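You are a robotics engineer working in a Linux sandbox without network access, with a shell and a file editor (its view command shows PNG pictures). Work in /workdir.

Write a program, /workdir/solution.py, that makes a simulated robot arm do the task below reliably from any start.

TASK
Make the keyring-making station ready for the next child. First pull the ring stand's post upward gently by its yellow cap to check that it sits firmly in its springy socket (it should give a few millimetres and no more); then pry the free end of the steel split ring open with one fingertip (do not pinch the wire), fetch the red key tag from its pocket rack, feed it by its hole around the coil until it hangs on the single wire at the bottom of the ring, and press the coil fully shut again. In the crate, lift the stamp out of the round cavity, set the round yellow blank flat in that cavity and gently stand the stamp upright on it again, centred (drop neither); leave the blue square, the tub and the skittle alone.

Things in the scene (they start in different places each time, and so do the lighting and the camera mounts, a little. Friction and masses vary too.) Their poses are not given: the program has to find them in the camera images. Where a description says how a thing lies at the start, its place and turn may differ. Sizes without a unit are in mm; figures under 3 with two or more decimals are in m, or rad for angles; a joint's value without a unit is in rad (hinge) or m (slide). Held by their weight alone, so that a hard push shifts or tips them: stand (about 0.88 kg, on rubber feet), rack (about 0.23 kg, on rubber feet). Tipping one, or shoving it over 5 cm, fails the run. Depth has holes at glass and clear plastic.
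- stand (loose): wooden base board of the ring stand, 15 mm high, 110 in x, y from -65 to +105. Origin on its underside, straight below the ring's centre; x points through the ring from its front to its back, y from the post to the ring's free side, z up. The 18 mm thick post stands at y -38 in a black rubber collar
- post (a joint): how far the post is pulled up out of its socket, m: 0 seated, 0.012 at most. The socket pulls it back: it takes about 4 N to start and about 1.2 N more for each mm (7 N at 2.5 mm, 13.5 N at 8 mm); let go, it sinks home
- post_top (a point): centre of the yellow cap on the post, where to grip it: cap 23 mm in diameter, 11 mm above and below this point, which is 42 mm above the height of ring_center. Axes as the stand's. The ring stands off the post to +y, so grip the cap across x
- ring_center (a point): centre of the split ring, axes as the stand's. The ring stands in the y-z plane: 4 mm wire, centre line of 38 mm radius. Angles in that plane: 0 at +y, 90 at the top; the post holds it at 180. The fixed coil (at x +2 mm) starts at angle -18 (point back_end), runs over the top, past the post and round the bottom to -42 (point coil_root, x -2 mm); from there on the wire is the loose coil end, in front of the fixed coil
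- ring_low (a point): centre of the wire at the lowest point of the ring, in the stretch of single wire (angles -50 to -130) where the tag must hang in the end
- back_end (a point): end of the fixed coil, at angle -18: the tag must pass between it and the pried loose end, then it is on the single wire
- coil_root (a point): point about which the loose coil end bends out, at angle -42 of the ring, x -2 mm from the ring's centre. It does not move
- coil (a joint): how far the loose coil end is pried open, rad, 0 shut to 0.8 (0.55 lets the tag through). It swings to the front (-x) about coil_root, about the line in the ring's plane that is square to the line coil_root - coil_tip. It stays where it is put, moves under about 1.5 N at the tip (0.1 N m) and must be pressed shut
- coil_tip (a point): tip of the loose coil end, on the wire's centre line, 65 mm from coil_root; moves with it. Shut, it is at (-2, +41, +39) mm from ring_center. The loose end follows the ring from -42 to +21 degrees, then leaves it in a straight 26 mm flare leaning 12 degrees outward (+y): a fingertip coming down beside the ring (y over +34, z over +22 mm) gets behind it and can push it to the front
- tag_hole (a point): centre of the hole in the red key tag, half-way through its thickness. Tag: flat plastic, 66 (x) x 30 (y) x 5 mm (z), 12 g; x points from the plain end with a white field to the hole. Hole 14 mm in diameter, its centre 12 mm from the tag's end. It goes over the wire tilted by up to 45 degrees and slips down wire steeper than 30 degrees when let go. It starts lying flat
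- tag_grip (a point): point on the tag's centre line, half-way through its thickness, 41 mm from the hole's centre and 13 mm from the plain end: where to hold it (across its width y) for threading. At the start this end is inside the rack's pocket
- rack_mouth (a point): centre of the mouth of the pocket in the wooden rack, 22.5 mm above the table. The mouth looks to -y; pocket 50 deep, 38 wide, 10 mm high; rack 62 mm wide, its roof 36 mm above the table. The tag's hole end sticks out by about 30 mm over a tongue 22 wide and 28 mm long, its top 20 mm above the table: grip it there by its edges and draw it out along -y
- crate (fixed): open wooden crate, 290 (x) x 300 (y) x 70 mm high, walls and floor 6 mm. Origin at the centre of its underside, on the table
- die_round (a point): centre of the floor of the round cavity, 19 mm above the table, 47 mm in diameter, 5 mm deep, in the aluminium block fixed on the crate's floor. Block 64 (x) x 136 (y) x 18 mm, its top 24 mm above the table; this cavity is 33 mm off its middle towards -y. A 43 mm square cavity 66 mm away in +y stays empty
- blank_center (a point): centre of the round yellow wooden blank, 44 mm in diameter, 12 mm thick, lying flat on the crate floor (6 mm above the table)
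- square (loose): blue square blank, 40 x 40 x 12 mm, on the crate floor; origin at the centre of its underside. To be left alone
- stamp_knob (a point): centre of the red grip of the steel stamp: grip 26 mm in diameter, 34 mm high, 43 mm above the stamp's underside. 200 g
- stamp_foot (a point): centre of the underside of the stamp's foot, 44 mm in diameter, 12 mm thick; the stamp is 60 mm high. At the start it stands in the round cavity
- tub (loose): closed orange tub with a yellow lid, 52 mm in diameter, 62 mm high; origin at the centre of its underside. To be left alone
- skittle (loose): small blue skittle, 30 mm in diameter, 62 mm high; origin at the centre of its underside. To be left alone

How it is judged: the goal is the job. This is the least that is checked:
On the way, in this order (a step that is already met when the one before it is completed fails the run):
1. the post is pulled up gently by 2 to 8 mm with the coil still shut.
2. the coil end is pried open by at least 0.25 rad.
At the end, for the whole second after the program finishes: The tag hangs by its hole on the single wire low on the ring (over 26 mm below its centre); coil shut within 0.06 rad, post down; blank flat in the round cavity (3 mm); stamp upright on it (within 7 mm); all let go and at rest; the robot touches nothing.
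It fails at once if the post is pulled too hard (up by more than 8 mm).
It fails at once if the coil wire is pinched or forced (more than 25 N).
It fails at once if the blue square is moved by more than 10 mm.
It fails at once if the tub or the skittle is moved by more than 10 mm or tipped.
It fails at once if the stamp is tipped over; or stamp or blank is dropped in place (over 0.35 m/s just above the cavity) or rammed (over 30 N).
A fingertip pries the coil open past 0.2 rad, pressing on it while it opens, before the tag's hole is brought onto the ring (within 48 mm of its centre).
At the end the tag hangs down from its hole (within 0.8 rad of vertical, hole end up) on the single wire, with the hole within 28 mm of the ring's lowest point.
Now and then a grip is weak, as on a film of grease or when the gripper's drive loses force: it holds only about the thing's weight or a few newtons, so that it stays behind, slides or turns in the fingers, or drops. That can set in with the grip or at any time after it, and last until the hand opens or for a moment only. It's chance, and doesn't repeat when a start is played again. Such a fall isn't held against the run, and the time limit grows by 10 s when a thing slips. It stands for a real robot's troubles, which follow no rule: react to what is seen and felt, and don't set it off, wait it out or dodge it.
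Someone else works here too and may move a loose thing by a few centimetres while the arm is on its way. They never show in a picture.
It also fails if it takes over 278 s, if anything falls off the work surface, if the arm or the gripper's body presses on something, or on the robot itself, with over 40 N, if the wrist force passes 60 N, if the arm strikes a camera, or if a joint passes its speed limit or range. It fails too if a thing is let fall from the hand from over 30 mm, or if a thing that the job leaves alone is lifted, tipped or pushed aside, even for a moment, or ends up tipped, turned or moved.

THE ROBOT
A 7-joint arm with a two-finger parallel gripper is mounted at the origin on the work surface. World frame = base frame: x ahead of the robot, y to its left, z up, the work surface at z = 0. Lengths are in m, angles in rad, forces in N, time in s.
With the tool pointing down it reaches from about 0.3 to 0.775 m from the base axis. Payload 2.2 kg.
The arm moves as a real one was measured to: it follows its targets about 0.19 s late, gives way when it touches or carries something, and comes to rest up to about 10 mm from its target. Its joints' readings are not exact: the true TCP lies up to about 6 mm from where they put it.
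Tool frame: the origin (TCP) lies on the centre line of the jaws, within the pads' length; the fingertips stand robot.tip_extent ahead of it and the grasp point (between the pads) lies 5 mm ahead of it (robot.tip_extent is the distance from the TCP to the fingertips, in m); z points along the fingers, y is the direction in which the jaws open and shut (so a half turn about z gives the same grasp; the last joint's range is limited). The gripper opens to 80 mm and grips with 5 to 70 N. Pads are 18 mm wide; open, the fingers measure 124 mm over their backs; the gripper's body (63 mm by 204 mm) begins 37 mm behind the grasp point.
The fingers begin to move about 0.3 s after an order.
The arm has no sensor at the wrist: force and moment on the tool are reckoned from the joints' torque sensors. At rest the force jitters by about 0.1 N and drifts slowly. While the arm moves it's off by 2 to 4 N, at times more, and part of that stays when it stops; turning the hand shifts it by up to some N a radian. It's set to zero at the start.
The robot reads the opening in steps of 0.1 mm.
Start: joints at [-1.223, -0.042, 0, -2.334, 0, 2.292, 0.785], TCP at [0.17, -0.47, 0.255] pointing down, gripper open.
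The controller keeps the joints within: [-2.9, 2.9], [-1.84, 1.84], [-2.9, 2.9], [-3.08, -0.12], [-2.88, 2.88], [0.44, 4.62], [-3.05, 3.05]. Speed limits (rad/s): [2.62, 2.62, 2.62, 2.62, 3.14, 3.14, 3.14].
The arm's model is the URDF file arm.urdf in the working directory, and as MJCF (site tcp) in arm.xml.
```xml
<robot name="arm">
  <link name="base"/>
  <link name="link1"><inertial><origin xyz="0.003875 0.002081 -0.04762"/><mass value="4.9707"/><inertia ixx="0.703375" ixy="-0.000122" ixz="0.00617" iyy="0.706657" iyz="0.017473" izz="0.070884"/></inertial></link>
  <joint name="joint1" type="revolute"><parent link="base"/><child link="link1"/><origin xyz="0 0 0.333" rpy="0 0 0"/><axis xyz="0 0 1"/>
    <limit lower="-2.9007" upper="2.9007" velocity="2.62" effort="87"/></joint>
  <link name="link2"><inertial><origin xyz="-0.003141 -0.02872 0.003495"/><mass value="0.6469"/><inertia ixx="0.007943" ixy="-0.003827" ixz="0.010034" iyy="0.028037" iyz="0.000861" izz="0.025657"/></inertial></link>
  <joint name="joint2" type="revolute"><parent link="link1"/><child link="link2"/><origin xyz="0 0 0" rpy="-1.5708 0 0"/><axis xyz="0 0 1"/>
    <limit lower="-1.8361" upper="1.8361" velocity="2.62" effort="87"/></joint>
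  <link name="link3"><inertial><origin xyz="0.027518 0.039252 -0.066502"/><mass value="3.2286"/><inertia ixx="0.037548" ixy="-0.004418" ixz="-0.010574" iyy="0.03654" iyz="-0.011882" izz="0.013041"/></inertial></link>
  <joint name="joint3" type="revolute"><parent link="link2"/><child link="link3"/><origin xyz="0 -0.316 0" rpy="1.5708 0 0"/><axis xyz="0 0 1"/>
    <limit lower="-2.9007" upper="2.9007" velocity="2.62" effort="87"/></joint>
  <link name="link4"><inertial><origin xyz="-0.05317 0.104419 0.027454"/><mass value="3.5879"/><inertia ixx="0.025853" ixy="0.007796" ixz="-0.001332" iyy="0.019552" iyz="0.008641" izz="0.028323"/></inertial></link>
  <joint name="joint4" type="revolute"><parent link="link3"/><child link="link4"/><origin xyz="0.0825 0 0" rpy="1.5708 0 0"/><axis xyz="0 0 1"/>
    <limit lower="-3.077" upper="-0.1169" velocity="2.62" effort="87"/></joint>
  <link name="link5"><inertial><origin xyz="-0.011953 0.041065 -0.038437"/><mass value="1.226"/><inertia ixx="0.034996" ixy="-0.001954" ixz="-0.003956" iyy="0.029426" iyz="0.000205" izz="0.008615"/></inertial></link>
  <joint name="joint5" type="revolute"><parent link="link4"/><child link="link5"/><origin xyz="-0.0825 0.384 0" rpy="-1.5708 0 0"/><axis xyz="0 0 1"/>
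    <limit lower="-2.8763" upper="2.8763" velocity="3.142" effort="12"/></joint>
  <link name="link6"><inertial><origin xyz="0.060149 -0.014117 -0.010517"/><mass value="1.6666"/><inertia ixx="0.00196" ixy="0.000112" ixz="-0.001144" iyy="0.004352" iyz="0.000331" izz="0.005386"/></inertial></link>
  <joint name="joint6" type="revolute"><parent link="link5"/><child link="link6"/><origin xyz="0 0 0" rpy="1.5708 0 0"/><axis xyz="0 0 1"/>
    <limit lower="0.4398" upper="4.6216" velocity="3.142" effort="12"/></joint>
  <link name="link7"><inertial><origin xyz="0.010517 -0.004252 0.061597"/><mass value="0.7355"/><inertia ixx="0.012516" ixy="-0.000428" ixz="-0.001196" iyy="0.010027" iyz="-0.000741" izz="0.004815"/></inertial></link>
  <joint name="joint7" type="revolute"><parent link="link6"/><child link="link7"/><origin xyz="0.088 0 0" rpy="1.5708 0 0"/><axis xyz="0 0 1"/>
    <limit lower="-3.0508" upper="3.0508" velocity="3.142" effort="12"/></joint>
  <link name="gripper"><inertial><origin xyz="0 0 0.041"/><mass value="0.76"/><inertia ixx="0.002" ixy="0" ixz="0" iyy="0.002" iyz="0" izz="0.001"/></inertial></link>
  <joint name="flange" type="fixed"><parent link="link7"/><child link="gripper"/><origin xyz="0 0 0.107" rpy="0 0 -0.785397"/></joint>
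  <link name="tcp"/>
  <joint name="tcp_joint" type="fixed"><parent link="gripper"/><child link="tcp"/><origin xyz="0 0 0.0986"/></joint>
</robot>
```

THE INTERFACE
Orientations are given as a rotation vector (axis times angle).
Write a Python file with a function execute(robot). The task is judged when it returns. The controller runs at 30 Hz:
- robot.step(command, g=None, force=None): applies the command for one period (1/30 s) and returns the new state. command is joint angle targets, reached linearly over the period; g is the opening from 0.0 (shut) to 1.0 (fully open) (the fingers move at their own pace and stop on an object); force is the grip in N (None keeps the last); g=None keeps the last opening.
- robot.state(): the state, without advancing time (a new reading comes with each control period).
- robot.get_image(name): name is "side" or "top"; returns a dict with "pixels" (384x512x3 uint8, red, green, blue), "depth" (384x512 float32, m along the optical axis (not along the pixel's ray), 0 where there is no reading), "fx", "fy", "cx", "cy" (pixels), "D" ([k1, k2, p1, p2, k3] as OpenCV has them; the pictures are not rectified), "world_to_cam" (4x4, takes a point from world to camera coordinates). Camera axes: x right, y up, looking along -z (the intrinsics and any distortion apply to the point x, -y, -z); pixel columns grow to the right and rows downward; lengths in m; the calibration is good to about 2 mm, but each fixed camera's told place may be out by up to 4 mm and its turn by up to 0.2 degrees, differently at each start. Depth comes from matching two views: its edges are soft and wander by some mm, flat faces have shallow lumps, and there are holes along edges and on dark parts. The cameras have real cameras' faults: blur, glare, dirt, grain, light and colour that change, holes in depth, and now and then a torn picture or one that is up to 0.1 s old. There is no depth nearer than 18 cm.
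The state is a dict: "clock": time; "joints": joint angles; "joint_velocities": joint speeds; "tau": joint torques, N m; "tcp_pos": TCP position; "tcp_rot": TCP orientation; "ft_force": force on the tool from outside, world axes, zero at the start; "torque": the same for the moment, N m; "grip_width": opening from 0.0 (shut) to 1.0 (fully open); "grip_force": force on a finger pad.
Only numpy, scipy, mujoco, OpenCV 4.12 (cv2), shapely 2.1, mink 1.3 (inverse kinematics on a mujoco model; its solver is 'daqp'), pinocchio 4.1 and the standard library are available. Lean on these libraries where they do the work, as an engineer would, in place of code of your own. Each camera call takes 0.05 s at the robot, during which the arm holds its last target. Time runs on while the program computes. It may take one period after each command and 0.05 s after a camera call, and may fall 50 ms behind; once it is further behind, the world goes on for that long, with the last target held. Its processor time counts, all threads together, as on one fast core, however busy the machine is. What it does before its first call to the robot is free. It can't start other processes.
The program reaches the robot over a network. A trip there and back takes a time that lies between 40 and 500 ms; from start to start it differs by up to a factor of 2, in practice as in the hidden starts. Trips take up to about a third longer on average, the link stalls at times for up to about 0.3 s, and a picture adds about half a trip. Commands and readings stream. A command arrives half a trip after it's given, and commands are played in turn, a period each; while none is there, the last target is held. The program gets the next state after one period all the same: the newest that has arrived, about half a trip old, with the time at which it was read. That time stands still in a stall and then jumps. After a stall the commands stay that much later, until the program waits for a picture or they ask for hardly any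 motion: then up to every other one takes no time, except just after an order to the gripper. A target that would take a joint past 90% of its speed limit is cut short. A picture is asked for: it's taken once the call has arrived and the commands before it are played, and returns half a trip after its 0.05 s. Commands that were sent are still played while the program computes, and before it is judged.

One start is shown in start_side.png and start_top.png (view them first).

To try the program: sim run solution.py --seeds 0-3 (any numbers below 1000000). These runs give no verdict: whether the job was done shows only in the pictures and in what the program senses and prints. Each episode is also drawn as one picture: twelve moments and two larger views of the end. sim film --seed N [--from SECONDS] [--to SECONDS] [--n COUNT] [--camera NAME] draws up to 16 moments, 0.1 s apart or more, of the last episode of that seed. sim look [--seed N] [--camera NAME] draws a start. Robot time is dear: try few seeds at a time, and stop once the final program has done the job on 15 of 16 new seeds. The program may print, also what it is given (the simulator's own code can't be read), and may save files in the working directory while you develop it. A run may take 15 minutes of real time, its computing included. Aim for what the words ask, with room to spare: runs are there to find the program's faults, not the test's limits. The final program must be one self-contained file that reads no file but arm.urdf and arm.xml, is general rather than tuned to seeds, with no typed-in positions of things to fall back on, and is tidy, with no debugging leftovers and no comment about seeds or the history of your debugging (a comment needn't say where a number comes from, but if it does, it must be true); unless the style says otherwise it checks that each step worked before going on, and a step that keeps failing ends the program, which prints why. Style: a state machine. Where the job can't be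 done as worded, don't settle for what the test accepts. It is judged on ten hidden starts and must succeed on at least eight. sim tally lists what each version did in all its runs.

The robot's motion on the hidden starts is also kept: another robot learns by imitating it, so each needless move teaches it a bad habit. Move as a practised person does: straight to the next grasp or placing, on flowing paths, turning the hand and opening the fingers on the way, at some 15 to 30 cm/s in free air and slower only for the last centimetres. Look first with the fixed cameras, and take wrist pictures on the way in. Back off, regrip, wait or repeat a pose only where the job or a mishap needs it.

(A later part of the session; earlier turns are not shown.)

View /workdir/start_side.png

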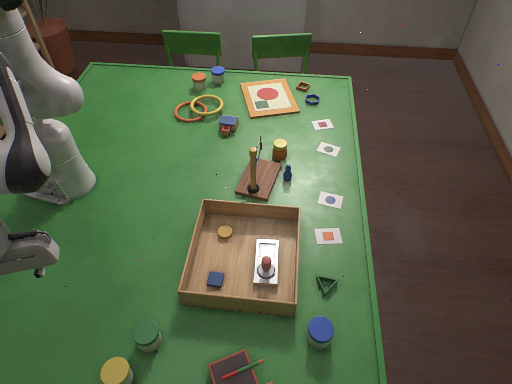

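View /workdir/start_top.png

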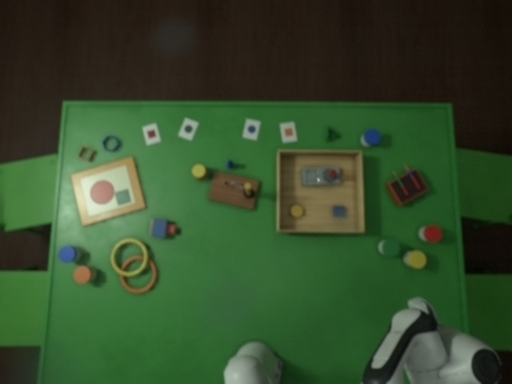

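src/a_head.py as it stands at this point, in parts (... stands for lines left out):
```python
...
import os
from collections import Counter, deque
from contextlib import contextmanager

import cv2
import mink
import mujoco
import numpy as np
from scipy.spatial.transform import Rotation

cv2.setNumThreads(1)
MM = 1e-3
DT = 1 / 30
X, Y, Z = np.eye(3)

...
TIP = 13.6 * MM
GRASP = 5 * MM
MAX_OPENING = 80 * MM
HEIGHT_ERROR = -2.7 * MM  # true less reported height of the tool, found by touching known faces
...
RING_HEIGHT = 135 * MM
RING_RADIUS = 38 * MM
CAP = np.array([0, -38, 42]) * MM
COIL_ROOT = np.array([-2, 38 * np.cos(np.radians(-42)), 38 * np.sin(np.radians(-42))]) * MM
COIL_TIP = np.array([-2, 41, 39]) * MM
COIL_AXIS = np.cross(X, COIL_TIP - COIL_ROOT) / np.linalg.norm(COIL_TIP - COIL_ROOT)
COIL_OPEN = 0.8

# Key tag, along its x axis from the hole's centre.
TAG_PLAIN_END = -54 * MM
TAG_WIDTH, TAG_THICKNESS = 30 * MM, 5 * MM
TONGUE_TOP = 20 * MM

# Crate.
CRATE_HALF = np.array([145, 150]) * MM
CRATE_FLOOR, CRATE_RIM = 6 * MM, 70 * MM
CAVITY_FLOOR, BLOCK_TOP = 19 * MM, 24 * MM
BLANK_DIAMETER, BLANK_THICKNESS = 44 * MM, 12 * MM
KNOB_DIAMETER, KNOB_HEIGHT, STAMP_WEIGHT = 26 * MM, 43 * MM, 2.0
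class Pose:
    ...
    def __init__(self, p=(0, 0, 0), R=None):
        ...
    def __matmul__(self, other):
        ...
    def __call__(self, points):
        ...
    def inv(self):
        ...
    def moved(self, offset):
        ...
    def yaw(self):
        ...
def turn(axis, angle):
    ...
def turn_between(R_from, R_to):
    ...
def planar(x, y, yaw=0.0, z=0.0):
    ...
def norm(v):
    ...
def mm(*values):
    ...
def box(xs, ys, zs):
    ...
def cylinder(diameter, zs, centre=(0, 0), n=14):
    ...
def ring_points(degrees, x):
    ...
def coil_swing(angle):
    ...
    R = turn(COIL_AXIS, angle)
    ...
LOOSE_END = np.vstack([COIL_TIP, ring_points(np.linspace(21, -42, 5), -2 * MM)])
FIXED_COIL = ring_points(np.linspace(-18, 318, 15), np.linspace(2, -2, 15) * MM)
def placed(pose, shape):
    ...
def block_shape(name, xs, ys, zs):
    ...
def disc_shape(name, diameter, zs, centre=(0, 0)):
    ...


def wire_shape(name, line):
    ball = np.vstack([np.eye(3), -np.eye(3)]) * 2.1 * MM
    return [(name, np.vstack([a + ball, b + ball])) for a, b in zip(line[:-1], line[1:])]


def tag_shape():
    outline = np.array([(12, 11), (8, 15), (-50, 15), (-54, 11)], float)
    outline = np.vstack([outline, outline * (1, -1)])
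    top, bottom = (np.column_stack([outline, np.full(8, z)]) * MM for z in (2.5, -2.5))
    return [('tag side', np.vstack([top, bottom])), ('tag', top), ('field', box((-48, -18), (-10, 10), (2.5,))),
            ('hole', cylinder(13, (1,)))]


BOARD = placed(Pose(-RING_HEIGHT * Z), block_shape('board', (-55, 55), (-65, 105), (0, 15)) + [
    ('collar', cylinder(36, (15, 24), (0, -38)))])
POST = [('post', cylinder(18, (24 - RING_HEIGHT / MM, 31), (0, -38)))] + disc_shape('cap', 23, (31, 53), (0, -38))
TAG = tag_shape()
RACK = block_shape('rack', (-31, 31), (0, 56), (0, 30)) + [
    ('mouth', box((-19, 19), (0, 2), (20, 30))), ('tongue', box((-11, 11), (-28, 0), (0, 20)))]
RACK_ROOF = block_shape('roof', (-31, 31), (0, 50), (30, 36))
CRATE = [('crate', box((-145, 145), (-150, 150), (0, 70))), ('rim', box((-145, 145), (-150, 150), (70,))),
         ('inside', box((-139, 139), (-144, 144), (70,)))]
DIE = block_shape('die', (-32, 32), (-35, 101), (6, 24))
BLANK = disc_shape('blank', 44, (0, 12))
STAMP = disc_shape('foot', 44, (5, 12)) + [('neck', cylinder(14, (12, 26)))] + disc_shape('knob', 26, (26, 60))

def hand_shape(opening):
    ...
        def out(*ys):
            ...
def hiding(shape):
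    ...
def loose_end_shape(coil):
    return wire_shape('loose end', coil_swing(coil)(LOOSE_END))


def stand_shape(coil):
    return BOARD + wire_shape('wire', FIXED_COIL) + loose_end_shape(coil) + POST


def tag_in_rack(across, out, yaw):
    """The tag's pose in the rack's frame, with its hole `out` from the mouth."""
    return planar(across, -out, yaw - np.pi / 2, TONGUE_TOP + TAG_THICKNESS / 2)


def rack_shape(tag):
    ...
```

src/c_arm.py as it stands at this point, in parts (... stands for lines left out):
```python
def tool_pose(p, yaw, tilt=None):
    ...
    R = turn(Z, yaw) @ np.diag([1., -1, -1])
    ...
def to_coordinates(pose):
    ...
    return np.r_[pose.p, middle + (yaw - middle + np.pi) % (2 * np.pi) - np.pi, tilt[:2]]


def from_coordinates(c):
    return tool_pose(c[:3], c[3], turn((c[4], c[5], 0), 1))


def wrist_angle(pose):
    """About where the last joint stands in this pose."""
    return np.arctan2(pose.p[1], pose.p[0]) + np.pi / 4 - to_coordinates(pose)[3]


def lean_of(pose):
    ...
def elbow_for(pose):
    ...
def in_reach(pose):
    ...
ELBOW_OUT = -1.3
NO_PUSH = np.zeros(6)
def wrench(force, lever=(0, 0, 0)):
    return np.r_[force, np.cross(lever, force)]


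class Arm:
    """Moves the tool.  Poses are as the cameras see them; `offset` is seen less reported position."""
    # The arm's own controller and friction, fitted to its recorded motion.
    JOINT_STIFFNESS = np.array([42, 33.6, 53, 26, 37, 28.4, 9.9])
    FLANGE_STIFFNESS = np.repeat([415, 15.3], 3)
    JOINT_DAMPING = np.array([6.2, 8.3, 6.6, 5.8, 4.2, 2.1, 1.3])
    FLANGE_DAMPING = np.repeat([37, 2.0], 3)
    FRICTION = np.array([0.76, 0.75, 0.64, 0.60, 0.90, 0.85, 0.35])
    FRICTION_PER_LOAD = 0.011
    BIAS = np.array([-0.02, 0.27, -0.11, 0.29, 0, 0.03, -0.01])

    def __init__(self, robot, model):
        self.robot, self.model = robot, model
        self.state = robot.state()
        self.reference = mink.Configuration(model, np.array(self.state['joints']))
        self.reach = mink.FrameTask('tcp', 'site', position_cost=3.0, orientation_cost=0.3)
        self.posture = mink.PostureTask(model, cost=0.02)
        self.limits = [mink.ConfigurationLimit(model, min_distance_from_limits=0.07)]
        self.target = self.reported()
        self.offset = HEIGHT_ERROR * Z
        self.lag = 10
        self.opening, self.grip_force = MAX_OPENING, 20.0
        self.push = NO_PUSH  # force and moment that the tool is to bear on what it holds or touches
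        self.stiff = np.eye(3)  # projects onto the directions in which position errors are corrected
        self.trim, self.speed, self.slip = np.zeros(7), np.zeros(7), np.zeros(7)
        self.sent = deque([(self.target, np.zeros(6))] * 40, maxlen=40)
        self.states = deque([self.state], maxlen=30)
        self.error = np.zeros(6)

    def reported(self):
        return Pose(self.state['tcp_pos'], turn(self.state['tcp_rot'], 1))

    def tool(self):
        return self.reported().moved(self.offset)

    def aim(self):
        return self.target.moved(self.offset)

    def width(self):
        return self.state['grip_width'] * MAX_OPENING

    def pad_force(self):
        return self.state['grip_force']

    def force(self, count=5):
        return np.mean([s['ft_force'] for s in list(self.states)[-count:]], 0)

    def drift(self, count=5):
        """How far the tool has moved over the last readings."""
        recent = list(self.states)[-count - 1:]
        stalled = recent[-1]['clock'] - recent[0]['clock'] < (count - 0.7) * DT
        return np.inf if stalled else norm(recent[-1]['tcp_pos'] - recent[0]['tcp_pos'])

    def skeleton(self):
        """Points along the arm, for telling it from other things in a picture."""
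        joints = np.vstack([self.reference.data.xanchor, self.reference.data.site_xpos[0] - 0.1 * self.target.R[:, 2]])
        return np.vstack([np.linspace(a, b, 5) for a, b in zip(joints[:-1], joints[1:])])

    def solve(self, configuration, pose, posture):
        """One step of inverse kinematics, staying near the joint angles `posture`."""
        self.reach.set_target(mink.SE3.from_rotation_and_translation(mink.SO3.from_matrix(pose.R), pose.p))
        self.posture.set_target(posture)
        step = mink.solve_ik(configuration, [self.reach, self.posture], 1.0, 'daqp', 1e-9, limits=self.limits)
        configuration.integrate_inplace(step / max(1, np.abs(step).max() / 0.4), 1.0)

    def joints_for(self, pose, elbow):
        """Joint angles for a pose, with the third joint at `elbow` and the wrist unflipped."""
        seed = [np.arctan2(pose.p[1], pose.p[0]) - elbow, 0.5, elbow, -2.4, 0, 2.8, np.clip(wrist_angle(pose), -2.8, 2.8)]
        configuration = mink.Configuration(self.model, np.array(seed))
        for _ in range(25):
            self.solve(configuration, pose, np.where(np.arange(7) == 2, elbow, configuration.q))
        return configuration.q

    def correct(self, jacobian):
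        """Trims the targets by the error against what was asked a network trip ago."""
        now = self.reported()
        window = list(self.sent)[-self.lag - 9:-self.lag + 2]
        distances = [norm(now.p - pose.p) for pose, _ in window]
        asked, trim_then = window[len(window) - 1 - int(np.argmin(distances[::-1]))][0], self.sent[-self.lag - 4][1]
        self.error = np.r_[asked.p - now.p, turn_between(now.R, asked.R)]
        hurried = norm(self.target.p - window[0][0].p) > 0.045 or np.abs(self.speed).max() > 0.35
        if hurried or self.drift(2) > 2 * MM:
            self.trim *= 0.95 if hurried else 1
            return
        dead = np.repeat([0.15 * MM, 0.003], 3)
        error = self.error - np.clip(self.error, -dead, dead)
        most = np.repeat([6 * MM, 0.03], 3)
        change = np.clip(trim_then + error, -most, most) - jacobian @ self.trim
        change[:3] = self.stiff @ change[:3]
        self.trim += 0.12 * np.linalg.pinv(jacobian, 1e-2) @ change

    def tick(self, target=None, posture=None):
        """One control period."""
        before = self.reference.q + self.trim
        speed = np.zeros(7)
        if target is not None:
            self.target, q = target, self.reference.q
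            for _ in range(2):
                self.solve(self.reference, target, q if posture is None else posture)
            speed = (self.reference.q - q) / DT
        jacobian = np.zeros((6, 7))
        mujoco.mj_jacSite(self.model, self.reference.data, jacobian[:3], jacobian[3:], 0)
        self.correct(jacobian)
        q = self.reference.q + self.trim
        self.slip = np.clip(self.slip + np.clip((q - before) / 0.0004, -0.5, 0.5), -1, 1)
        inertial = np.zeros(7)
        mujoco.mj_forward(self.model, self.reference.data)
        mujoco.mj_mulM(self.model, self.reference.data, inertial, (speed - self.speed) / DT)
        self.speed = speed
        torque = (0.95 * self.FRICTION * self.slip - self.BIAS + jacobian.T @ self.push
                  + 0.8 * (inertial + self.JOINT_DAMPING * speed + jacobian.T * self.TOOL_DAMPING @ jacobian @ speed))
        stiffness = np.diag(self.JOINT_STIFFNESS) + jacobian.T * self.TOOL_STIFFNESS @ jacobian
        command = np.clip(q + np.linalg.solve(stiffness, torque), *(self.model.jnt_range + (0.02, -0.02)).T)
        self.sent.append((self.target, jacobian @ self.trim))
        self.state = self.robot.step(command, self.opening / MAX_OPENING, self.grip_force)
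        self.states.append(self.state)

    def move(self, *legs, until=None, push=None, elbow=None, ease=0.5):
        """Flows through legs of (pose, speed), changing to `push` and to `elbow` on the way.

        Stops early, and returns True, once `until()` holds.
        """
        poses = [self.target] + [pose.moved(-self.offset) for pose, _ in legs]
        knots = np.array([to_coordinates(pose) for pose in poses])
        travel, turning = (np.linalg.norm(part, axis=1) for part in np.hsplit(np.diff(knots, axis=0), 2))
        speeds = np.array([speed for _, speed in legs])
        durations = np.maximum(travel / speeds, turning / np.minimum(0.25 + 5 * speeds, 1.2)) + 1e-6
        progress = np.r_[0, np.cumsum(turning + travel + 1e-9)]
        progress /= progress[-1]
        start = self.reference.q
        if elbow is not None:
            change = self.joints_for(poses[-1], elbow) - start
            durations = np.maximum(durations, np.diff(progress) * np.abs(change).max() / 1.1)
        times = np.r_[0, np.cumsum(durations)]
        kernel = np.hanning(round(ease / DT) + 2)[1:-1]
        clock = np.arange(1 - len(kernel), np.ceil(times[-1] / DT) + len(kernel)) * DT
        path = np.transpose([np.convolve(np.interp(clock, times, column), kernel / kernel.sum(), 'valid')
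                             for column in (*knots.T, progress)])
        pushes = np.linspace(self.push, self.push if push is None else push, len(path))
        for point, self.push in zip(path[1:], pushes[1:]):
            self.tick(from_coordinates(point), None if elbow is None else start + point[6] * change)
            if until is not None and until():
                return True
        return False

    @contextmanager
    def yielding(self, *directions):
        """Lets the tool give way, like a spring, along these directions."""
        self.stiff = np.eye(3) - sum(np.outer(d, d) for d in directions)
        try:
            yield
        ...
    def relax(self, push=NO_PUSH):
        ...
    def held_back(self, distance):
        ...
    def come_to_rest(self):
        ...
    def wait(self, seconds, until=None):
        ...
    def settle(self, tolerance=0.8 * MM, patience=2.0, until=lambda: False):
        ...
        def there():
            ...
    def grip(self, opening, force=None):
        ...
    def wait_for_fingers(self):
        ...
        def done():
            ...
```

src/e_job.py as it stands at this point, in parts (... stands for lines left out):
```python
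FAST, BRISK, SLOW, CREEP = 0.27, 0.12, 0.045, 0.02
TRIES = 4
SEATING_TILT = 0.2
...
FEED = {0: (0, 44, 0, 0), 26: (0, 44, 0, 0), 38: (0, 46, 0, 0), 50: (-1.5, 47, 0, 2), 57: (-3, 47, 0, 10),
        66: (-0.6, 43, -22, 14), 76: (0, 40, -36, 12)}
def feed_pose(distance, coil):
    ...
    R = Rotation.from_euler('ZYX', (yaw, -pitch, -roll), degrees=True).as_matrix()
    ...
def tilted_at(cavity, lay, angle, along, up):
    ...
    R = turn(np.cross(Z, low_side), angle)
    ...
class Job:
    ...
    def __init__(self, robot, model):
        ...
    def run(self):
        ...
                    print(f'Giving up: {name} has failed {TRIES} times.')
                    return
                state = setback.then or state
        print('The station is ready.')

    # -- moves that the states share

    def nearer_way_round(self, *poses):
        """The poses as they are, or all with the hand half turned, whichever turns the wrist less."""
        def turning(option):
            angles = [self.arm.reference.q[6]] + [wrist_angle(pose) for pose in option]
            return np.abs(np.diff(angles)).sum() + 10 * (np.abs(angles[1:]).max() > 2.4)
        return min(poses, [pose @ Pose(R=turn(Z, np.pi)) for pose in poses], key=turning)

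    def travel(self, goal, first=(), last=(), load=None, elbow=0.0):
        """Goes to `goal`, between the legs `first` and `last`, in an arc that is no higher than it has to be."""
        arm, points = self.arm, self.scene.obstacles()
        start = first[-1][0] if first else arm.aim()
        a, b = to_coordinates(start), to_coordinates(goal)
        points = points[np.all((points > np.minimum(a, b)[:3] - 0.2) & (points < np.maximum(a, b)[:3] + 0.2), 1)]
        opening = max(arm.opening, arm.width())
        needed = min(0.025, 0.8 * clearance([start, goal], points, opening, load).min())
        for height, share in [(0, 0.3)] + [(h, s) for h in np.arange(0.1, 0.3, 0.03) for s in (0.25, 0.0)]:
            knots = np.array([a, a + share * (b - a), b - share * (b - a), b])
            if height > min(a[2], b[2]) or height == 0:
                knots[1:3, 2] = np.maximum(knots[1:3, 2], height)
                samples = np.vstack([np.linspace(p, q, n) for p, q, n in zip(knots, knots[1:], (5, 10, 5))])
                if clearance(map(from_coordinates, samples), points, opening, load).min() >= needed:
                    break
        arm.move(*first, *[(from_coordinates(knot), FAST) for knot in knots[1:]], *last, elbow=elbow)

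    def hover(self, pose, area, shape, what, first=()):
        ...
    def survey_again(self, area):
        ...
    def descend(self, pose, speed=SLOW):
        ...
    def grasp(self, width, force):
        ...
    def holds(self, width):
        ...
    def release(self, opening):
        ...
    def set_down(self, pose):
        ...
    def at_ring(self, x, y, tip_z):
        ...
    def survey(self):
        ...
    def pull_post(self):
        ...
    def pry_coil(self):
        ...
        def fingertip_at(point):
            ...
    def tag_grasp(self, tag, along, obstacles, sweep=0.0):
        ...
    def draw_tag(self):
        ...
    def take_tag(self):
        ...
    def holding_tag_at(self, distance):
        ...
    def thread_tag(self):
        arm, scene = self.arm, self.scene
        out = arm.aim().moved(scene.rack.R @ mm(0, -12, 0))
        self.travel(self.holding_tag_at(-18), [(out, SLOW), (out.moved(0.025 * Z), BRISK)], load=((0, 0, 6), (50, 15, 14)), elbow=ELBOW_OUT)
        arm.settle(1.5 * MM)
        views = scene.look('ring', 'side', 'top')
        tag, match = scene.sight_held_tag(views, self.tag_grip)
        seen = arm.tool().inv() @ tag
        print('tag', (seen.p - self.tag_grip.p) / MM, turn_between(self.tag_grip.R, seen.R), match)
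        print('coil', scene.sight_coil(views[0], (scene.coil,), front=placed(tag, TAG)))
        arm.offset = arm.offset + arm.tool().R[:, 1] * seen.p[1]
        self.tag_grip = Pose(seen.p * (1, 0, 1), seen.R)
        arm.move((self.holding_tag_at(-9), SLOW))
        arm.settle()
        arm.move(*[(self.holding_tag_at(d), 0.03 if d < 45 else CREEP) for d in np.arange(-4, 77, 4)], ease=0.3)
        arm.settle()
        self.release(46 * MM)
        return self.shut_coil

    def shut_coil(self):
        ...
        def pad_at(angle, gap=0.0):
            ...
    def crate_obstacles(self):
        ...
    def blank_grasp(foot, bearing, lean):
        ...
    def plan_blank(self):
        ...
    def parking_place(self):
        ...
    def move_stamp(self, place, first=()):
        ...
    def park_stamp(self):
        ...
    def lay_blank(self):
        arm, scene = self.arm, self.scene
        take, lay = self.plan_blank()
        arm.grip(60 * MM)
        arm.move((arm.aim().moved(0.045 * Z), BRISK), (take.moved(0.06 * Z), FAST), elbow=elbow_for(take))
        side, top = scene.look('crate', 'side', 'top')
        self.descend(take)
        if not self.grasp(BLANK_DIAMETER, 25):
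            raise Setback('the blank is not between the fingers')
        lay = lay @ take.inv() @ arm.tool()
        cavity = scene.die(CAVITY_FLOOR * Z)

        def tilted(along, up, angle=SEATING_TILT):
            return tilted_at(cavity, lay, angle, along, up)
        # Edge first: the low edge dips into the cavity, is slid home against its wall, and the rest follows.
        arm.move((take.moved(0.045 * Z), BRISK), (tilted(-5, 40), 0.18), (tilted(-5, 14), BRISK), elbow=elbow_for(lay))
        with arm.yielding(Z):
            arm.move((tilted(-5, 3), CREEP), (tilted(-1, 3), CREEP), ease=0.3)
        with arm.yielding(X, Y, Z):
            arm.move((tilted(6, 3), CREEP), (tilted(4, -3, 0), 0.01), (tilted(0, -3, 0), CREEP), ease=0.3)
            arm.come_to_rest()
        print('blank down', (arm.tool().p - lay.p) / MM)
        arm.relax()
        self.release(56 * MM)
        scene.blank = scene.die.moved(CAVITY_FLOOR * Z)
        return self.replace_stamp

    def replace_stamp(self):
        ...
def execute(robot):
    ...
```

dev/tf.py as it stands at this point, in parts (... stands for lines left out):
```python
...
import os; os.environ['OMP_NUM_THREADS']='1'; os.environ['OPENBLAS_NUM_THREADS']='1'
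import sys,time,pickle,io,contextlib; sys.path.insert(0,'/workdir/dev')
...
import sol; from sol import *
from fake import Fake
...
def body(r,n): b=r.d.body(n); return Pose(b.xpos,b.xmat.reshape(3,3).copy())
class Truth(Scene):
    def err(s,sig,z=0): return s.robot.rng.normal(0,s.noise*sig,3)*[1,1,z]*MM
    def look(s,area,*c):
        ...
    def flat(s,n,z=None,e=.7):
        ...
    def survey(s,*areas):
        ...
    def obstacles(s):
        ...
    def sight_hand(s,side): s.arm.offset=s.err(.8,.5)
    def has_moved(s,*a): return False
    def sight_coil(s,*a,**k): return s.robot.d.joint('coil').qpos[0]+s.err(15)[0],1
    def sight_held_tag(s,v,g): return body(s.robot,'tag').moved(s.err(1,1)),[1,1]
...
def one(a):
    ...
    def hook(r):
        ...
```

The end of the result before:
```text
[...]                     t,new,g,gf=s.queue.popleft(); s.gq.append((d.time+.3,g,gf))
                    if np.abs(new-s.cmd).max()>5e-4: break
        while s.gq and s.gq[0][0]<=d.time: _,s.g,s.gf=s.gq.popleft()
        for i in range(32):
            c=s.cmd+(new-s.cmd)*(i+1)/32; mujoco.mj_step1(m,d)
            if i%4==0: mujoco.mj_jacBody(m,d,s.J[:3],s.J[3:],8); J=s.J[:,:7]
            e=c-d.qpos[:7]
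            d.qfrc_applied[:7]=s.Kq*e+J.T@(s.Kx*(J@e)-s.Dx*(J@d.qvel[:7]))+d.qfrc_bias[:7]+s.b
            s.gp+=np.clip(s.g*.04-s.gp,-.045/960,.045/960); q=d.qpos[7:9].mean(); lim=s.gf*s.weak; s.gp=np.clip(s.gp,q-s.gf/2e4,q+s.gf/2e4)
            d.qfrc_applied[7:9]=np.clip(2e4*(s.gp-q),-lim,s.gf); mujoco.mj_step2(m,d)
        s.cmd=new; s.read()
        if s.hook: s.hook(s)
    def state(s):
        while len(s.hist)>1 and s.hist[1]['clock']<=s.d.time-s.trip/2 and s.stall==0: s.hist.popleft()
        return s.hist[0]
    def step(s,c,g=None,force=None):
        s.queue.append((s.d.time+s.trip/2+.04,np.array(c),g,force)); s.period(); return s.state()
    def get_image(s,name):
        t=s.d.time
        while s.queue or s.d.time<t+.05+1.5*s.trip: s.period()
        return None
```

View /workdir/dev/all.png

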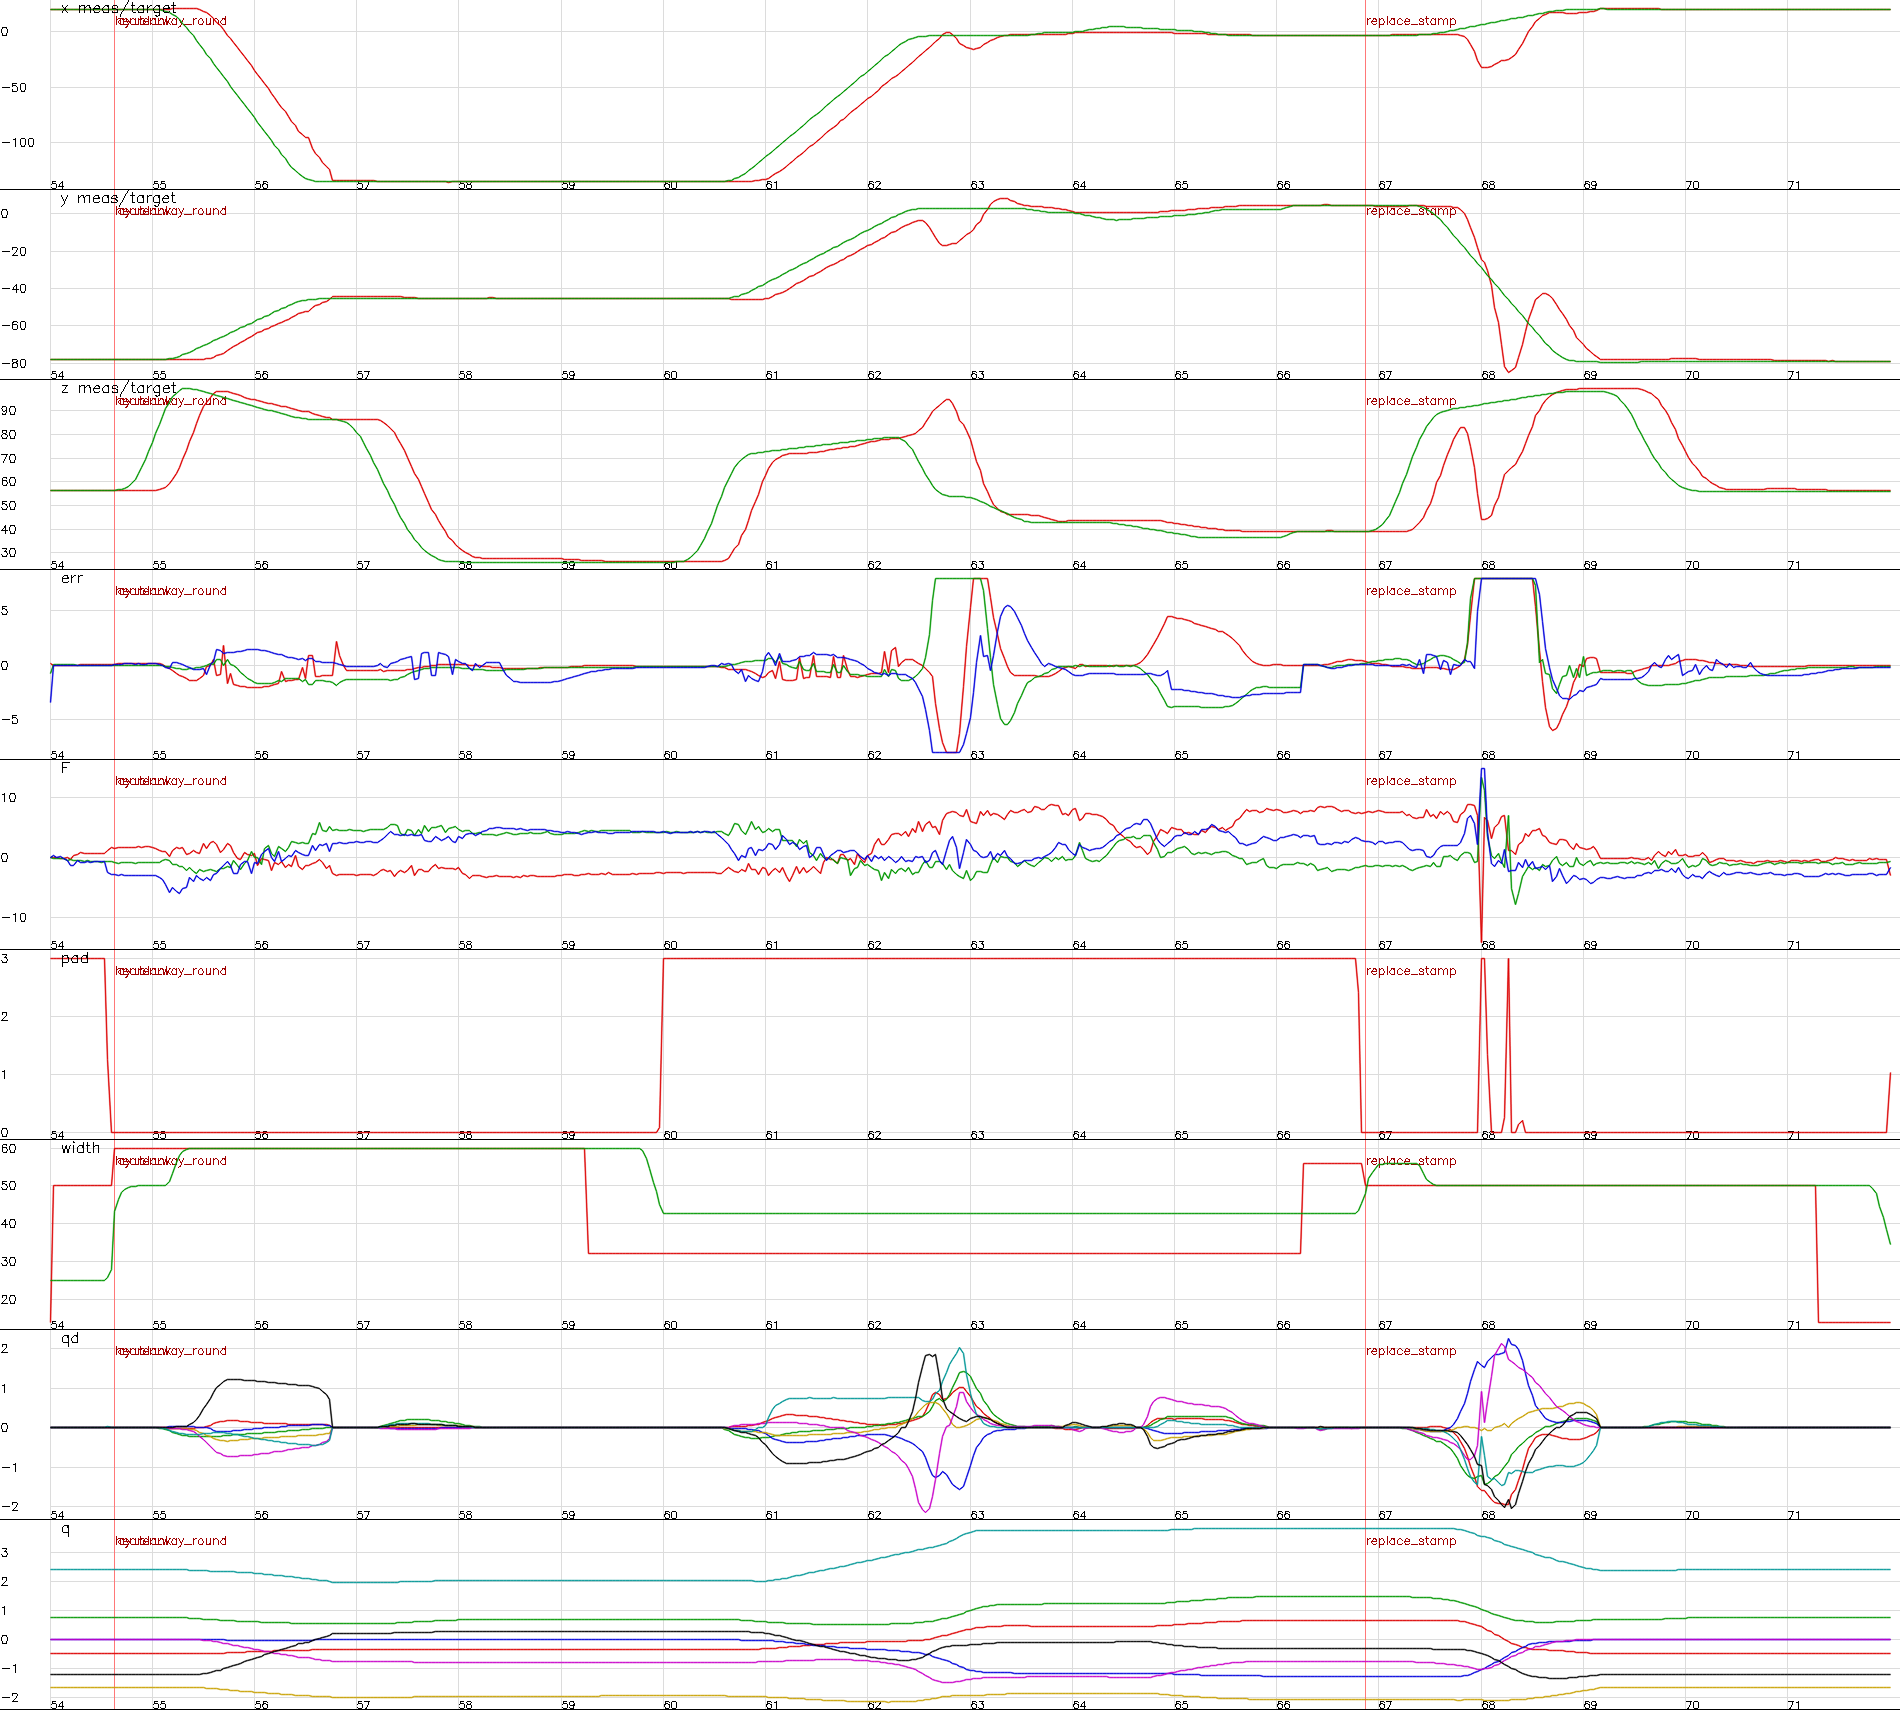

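```bash
cd /workdir; export OMP_NUM_THREADS=1 OPENBLAS_NUM_THREADS=1; python - <<'E'
import re
def sub(fn,a,b,n=1):
    s=open(fn).read(); assert s.count(a)>=1,(fn,a); open(fn,'w').write(s.replace(a,b))
def between(fn,a,b,new):
    s=open(fn).read(); i=s.index(a); j=s.index(b,i); open(fn,'w').write(s[:i]+new+s[j:])
open('dev/ed.py','w').write('''def sub(fn,a,b):
    fn='/workdir/src/'+fn; s=open(fn).read(); assert s.count(a)>=1,(fn,a); open(fn,'w').write(s.replace(a,b))
def between(fn,a,b,new):
    fn='/workdir/src/'+fn; s=open(fn).read(); i=s.index(a); j=s.index(b,i) if b else len(s); open(fn,'w').write(s[:i]+new+s[j:])
A,B,C,S,J='a_head.py','b_vision.py','c_arm.py','d_scene.py','e_job.py'
''')
exec(open('dev/ed.py').read())
sub(A,"from scipy.spatial.transform import Rotation","from scipy.interpolate import interp1d\nfrom scipy.ndimage import gaussian_filter1d, maximum_filter1d\nfrom scipy.spatial.transform import Rotation")
between(A,"def tag_shape():","BOARD =",'''def tag_shape(pose, eye):
    """The tag at `pose`, with as much of its hole as can be seen through from `eye`."""
    outline = np.array([(12, 13), (10, 15), (-52, 15), (-54, 13)], float)
    outline = np.vstack([outline, outline * (1, -1)])
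    sight = pose.inv()(eye)
    up = np.copysign(2.5, sight[2])
    near, far = (np.column_stack([outline, np.full(8, z)]) * MM for z in (up, -up))
    across = sight * (1, 1, 0) / norm(sight[:2])
    hidden = min(5 * norm(sight[:2]) / abs(sight[2]), 13.5)
    angles = np.linspace(-1, 1, 5) * np.arccos(hidden / 14)
    arc = 7 * (np.outer(np.cos(angles), across) + np.outer(np.sin(angles), np.cross(Z, across)))
    return placed(pose, [('tag side', np.vstack([near, far])), ('tag', near), ('field', box((-48, -18), (-10, 10), (up,))),
                         ('tag side', cylinder(14, (up,))), ('hole', (np.vstack([arc, hidden * across - arc]) + up * Z) * MM)])


''')
between(A,"TAG = tag_shape()","RACK_ROOF =",'''RACK = block_shape('rack', (-31, 31), (0, 56), (2, 30)) + [
    ('rack front', box((-31, 31), (0,), (2, 30))), ('mouth', box((-19, 19), (0,), (20, 30))),
    ('rack side', box((-11, 11), (-28, 0), (2, 20))), ('rack front', box((-11, 11), (-28,), (2, 20))),
    ('tongue', box((-11, 11), (-28, 0), (20,)))]
''')
between(A,"def tag_in_rack(",None,'''def tag_in_rack(out):
    """The tag's pose in the rack's frame, with its hole `out` from the mouth."""
    return planar(0, -out, -np.pi / 2, TONGUE_TOP + TAG_THICKNESS / 2)


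def sticking_out(rack, out, eye):
    """The part of the tag that is outside the rack's pocket."""
    tag = tag_shape(tag_in_rack(out), rack.inv()(eye))
    return placed(rack, [(colour, np.minimum(points, (1, 0, 1))) for colour, points in tag])


def rack_shape(rack, out, eye):
    return placed(rack, RACK) + sticking_out(rack, out, eye) + placed(rack, RACK_ROOF)

''')
sub(A,"TONGUE_TOP = 20 * MM","TONGUE_TOP = 20 * MM\nHOLE_OUT = 18 * MM  # from the rack's mouth to the hole, at the start")

between(C,"def wrist_angle","NO_PUSH =",'''def lean_to_base(pose):
    """Sine of the angle by which the hand leans towards the arm's base."""
    return pose.R[:2, 2] @ pose.p[:2] / norm(pose.p[:2])


def in_reach(pose):
    return norm(pose.p[:2]) - 0.23 * lean_to_base(pose) < 0.73


# Postures use up the arm's spare freedom: (index of a joint, the angle at which it is to stand).
ELBOW_UP, ELBOW_OUT, FOREARM_LEVEL = (2, 0.0), (2, -1.3), (4, 0.0)


def posture_for(pose):
    """When the hand leans back the wrist lies straight, and locks unless the forearm is level."""
    return FOREARM_LEVEL if lean_to_base(pose) > 0.1 else ELBOW_UP


''')
between(C,"    def joints_for","    def correct",'''    def joints_for(self, pose, posture):
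        """Joint angles for a pose, in one of the postures."""
        joint, angle = posture
        bearing, elbow = np.arctan2(pose.p[1], pose.p[0]), angle * (joint == 2)
        wrist = np.clip(bearing + np.pi / 4 - to_coordinates(pose)[3], -2.8, 2.8)
        configuration = mink.Configuration(self.model, np.array([bearing - elbow, 0.5, elbow, -2.4, 0, 2.8, wrist]))
        for _ in range(25):
            self.solve(configuration, pose, np.where(np.arange(7) == joint, angle, configuration.q))
        return configuration.q

''')
between(C,"    def tick(","        data, jacobian",'''    def tick(self, target=None, joints=None):
        """One control period."""
        before = self.reference.q + self.trim
        speed = np.zeros(7)
        if target is not None:
            self.target, speed = target, (joints - self.reference.q) / DT
            self.reference.update(joints)
''')
between(C,"    def move(","    @contextmanager",'''    def plan(self, legs, posture, ease):
        """Tool coordinates and joint angles for each period of a smooth path through the legs."""
        poses = [self.target] + [pose.moved(-self.offset) for pose, _ in legs]
        knots = np.array([to_coordinates(pose) for pose in poses])
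        travel, turning = (np.linalg.norm(part, axis=1) for part in np.hsplit(np.diff(knots, axis=0), 2))
        speeds = np.array([speed for _, speed in legs])
        durations = np.maximum(travel / speeds, turning / np.minimum(0.25 + 5 * speeds, 1.2)) + 1e-6
        progress = np.r_[0, np.cumsum(turning + travel + 1e-9)]
        progress /= progress[-1]
        joints = [self.reference.q]
        if posture is not None:
            change = self.joints_for(poses[-1], posture) - joints[0]
            durations = np.maximum(durations, np.diff(progress) * np.abs(change).max() / 1.1)
        times = np.r_[0, np.cumsum(durations)]
        kernel = np.hanning(round(ease / DT) + 2)[1:-1]
        clock = np.arange(1 - len(kernel), np.ceil(times[-1] / DT) + len(kernel)) * DT
        path = np.transpose([np.convolve(np.interp(clock, times, column), kernel / kernel.sum(), 'valid')
                             for column in (*knots.T, progress)])
        configuration = mink.Configuration(self.model, joints[0])
        for point in path[1:]:
            for _ in range(2):
                self.solve(configuration, from_coordinates(point),
                           joints[-1] if posture is None else joints[0] + point[6] * change)
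            joints.append(configuration.q)
        haste = np.maximum(np.abs(np.diff(joints, axis=0)).max(1) / (self.JOINT_SPEED * DT), 1)
        clock = np.r_[0, np.cumsum(gaussian_filter1d(maximum_filter1d(haste, 7), 2))]
        return interp1d(clock, np.hstack([path[:, :6], joints]), axis=0)(np.linspace(0, clock[-1], round(clock[-1]) + 1)[1:])

    def move(self, *legs, until=None, push=None, posture=None, ease=0.5):
        """Flows through legs of (pose, speed), changing to `push` and to `posture` on the way.

        Stops early, and returns True, once `until()` holds.
        """
        path = self.plan(legs, posture, ease)
        pushes = np.linspace(self.push, self.push if push is None else push, len(path) + 1)
        for point, self.push in zip(path, pushes[1:]):
            self.tick(from_coordinates(point), point[6:])
            if until is not None and until():
                return True
        return False

''')
sub(C,"    BIAS = np","    JOINT_SPEED = 1.3\n    BIAS = np")
between(J,"    def nearer_way_round","    def travel",'''    def nearer_way_round(self, *poses):
        """The poses as they are, or all with the hand half turned, whichever turns the wrist less."""
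        def turning(option):
            angles = [self.arm.joints_for(pose, posture_for(pose))[6] for pose in option]
            now = self.arm.reference.q[6]
            return np.abs(np.diff([now, *angles, now])).sum() + 10 * (np.abs(angles).max() > 2.5)
        return min(poses, [pose @ Pose(R=turn(Z, np.pi)) for pose in poses], key=turning)

''')
sub(J,"load=None, elbow=0.0","load=None, posture=ELBOW_UP"); sub(J,"*last, elbow=elbow)","*last, posture=posture)")
sub(J,"elbow=ELBOW_OUT","posture=ELBOW_OUT"); sub(J,"elbow=0.0","posture=ELBOW_UP"); sub(J,"elbow=elbow_for","posture=posture_for")
E
sed -i 's/def sight_held_tag(s,v,g)/def sight_held_tag(s,v,g,*a)/' dev/tf.py; python dev/tf.py 0 6 1 v 2>&1 | cut -c1-330
```

```text
== 0 FAIL ['tag', 'coil', 'blank', 'stamp'] t=31 {'post': 3.31, 'coil': 0.78, 'tilt': 0.4, 'q7': 1.12, 'qv': 1.29, 'q4': 2.64, 'q3': 1.23, 'q5': 0.21, 'q6': 3.35} tag [-59.85  44.73  33.39] coil 0.778 moved [-0.15 -2.49]
   {'fL-ring': 60.3, 'fR-ring': 62.3, 'coil-fL': 2.1}
The post gives 4.0 mm at about 8 N.
coil 0.7885968892315107 1
tag [-0.64  1.56  0.29] [ 0. -0. -0.] [1, 1]
Traceback (most recent call last):
  File "/workdir/dev/tf.py", line 45, in one
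    try: job.run()
         ~~~~~~~^^
  File "/workdir/dev/sol.py", line 995, in run
    state = state()
  File "/workdir/dev/sol.py", line 1201, in thread_tag
    print('coil', scene.sight_coil(views[0], (scene.coil,), front=placed(tag, TAG)))
                                                                              ^^^
NameError: name 'TAG' is not defined. Did you mean: 'tag'?

== 1 FAIL ['tag', 'coil', 'blank', 'stamp'] t=33 {'post': 3.29, 'coil': 0.79, 'tilt': 0.72, 'q7': 0.99, 'qv': 1.03, 'q4': 2.54, 'q3': 1.21, 'q5': 0.56, 'q6': 3.49} tag [-60.76  39.89  32.67] coil 0.786 moved [ 2.62 -1.35]
   {'fR-ring': 62.7, 'fL-ring': 61.1, 'coil-fL': 1.9}
The post gives 3.7 mm at about 8 N.
coil 0.7846778052402937 1
tag [-1.21 -1.19 -0.43] [-0. -0. -0.] [1, 1]
Traceback (most recent call last):
  File "/workdir/dev/tf.py", line 45, in one
    try: job.run()
         ~~~~~~~^^
  File "/workdir/dev/sol.py", line 995, in run
    state = state()
  File "/workdir/dev/sol.py", line 1201, in thread_tag
    print('coil', scene.sight_coil(views[0], (scene.coil,), front=placed(tag, TAG)))
                                                                              ^^^
NameError: name 'TAG' is not defined. Did you mean: 'tag'?

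== 2 FAIL ['tag', 'coil', 'blank', 'stamp'] t=31 {'post': 2.73, 'coil': 0.76, 'tilt': 0.32, 'q7': 1.11, 'qv': 1.14, 'q4': 2.65, 'q3': 1.21, 'q5': 0.27, 'q6': 3.35} tag [-56.35  42.7   32.93] coil 0.761 moved [-0.84 -1.6 ]
   {'fR-ring': 62.7, 'fL-ring': 60.2, 'coil-fL': 2.1}
The post gives 4.7 mm at about 8 N.
coil 0.75928849711717 1
tag [-0.84 -1.07  2.21] [ 0.06 -0.   -0.  ] [1, 1]
Traceback (most recent call last):
  File "/workdir/dev/tf.py", line 45, in one
    try: job.run()
         ~~~~~~~^^
  File "/workdir/dev/sol.py", line 995, in run
    state = state()
  File "/workdir/dev/sol.py", line 1201, in thread_tag
    print('coil', scene.sight_coil(views[0], (scene.coil,), front=placed(tag, TAG)))
                                                                              ^^^
NameError: name 'TAG' is not defined. Did you mean: 'tag'?

== 3 FAIL ['tag', 'coil', 'blank', 'stamp'] t=31 {'post': 2.36, 'coil': 0.75, 'tilt': 0.36, 'q7': 1.16, 'qv': 1.3, 'q4': 2.6, 'q3': 1.27, 'q5': 0.75, 'q6': 3.89} tag [-57.29  40.75  34.81] coil 0.748 moved [-1.53 -0.39]
   {'fR-ring': 62.3, 'fL-ring': 60.5, 'coil-fL': 2.1}
The post gives 6.0 mm at about 8 N.
coil 0.7569670216051984 1
tag [0.03 0.14 0.94] [ 0. -0. -0.] [1, 1]
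Traceback (most recent call last):
  File "/workdir/dev/tf.py", line 45, in one
    try: job.run()
         ~~~~~~~^^
  File "/workdir/dev/sol.py", line 995, in run
    state = state()
  File "/workdir/dev/sol.py", line 1201, in thread_tag
    print('coil', scene.sight_coil(views[0], (scene.coil,), front=placed(tag, TAG)))
                                                                              ^^^
NameError: name 'TAG' is not defined. Did you mean: 'tag'?

== 4 FAIL ['tag', 'coil', 'blank', 'stamp'] t=29 {'post': 3.38, 'coil': 0.78, 'tilt': 0.15, 'q7': 1.36, 'qv': 1.3, 'q4': 2.82, 'q3': 1.29, 'q5': 0.43, 'q6': 3.74} tag [-59.68  40.95  32.33] coil 0.781 moved [-0.06 -0.74]
   {'fR-ring': 62.7, 'fL-ring': 60.9, 'coil-fL': 1.9}
The post gives 3.8 mm at about 8 N.
coil 0.7872615952280608 1
tag [ 0.5  -0.09  0.64] [ 0.1 -0.  -0. ] [1, 1]
Traceback (most recent call last):
  File "/workdir/dev/tf.py", line 45, in one
    try: job.run()
         ~~~~~~~^^
  File "/workdir/dev/sol.py", line 995, in run
    state = state()
  File "/workdir/dev/sol.py", line 1201, in thread_tag
    print('coil', scene.sight_coil(views[0], (scene.coil,), front=placed(tag, TAG)))
                                                                              ^^^
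NameError: name 'TAG' is not defined. Did you mean: 'tag'?

== 5 FAIL ['tag', 'coil', 'blank', 'stamp'] t=32 {'post': 3.31, 'coil': 0.8, 'tilt': 0.33, 'q7': 1.03, 'qv': 1.03, 'q4': 2.59, 'q3': 1.23, 'q5': 0.52, 'q6': 3.54} tag [-64.37  42.37  30.9 ] coil 0.800 moved [ 0.82 -2.27]
   {'fR-ring': 62.3, 'fL-ring': 60.4, 'coil-fL': 3.9}
The post gives 3.7 mm at about 8 N.
coil 0.8124964873243523 1
tag [0.33 2.08 0.1 ] [ 0. -0. -0.] [1, 1]
Traceback (most recent call last):
  File "/workdir/dev/tf.py", line 45, in one
    try: job.run()
         ~~~~~~~^^
  File "/workdir/dev/sol.py", line 995, in run
    state = state()
  File "/workdir/dev/sol.py", line 1201, in thread_tag
    print('coil', scene.sight_coil(views[0], (scene.coil,), front=placed(tag, TAG)))
                                                                              ^^^
NameError: name 'TAG' is not defined. Did you mean: 'tag'?
```

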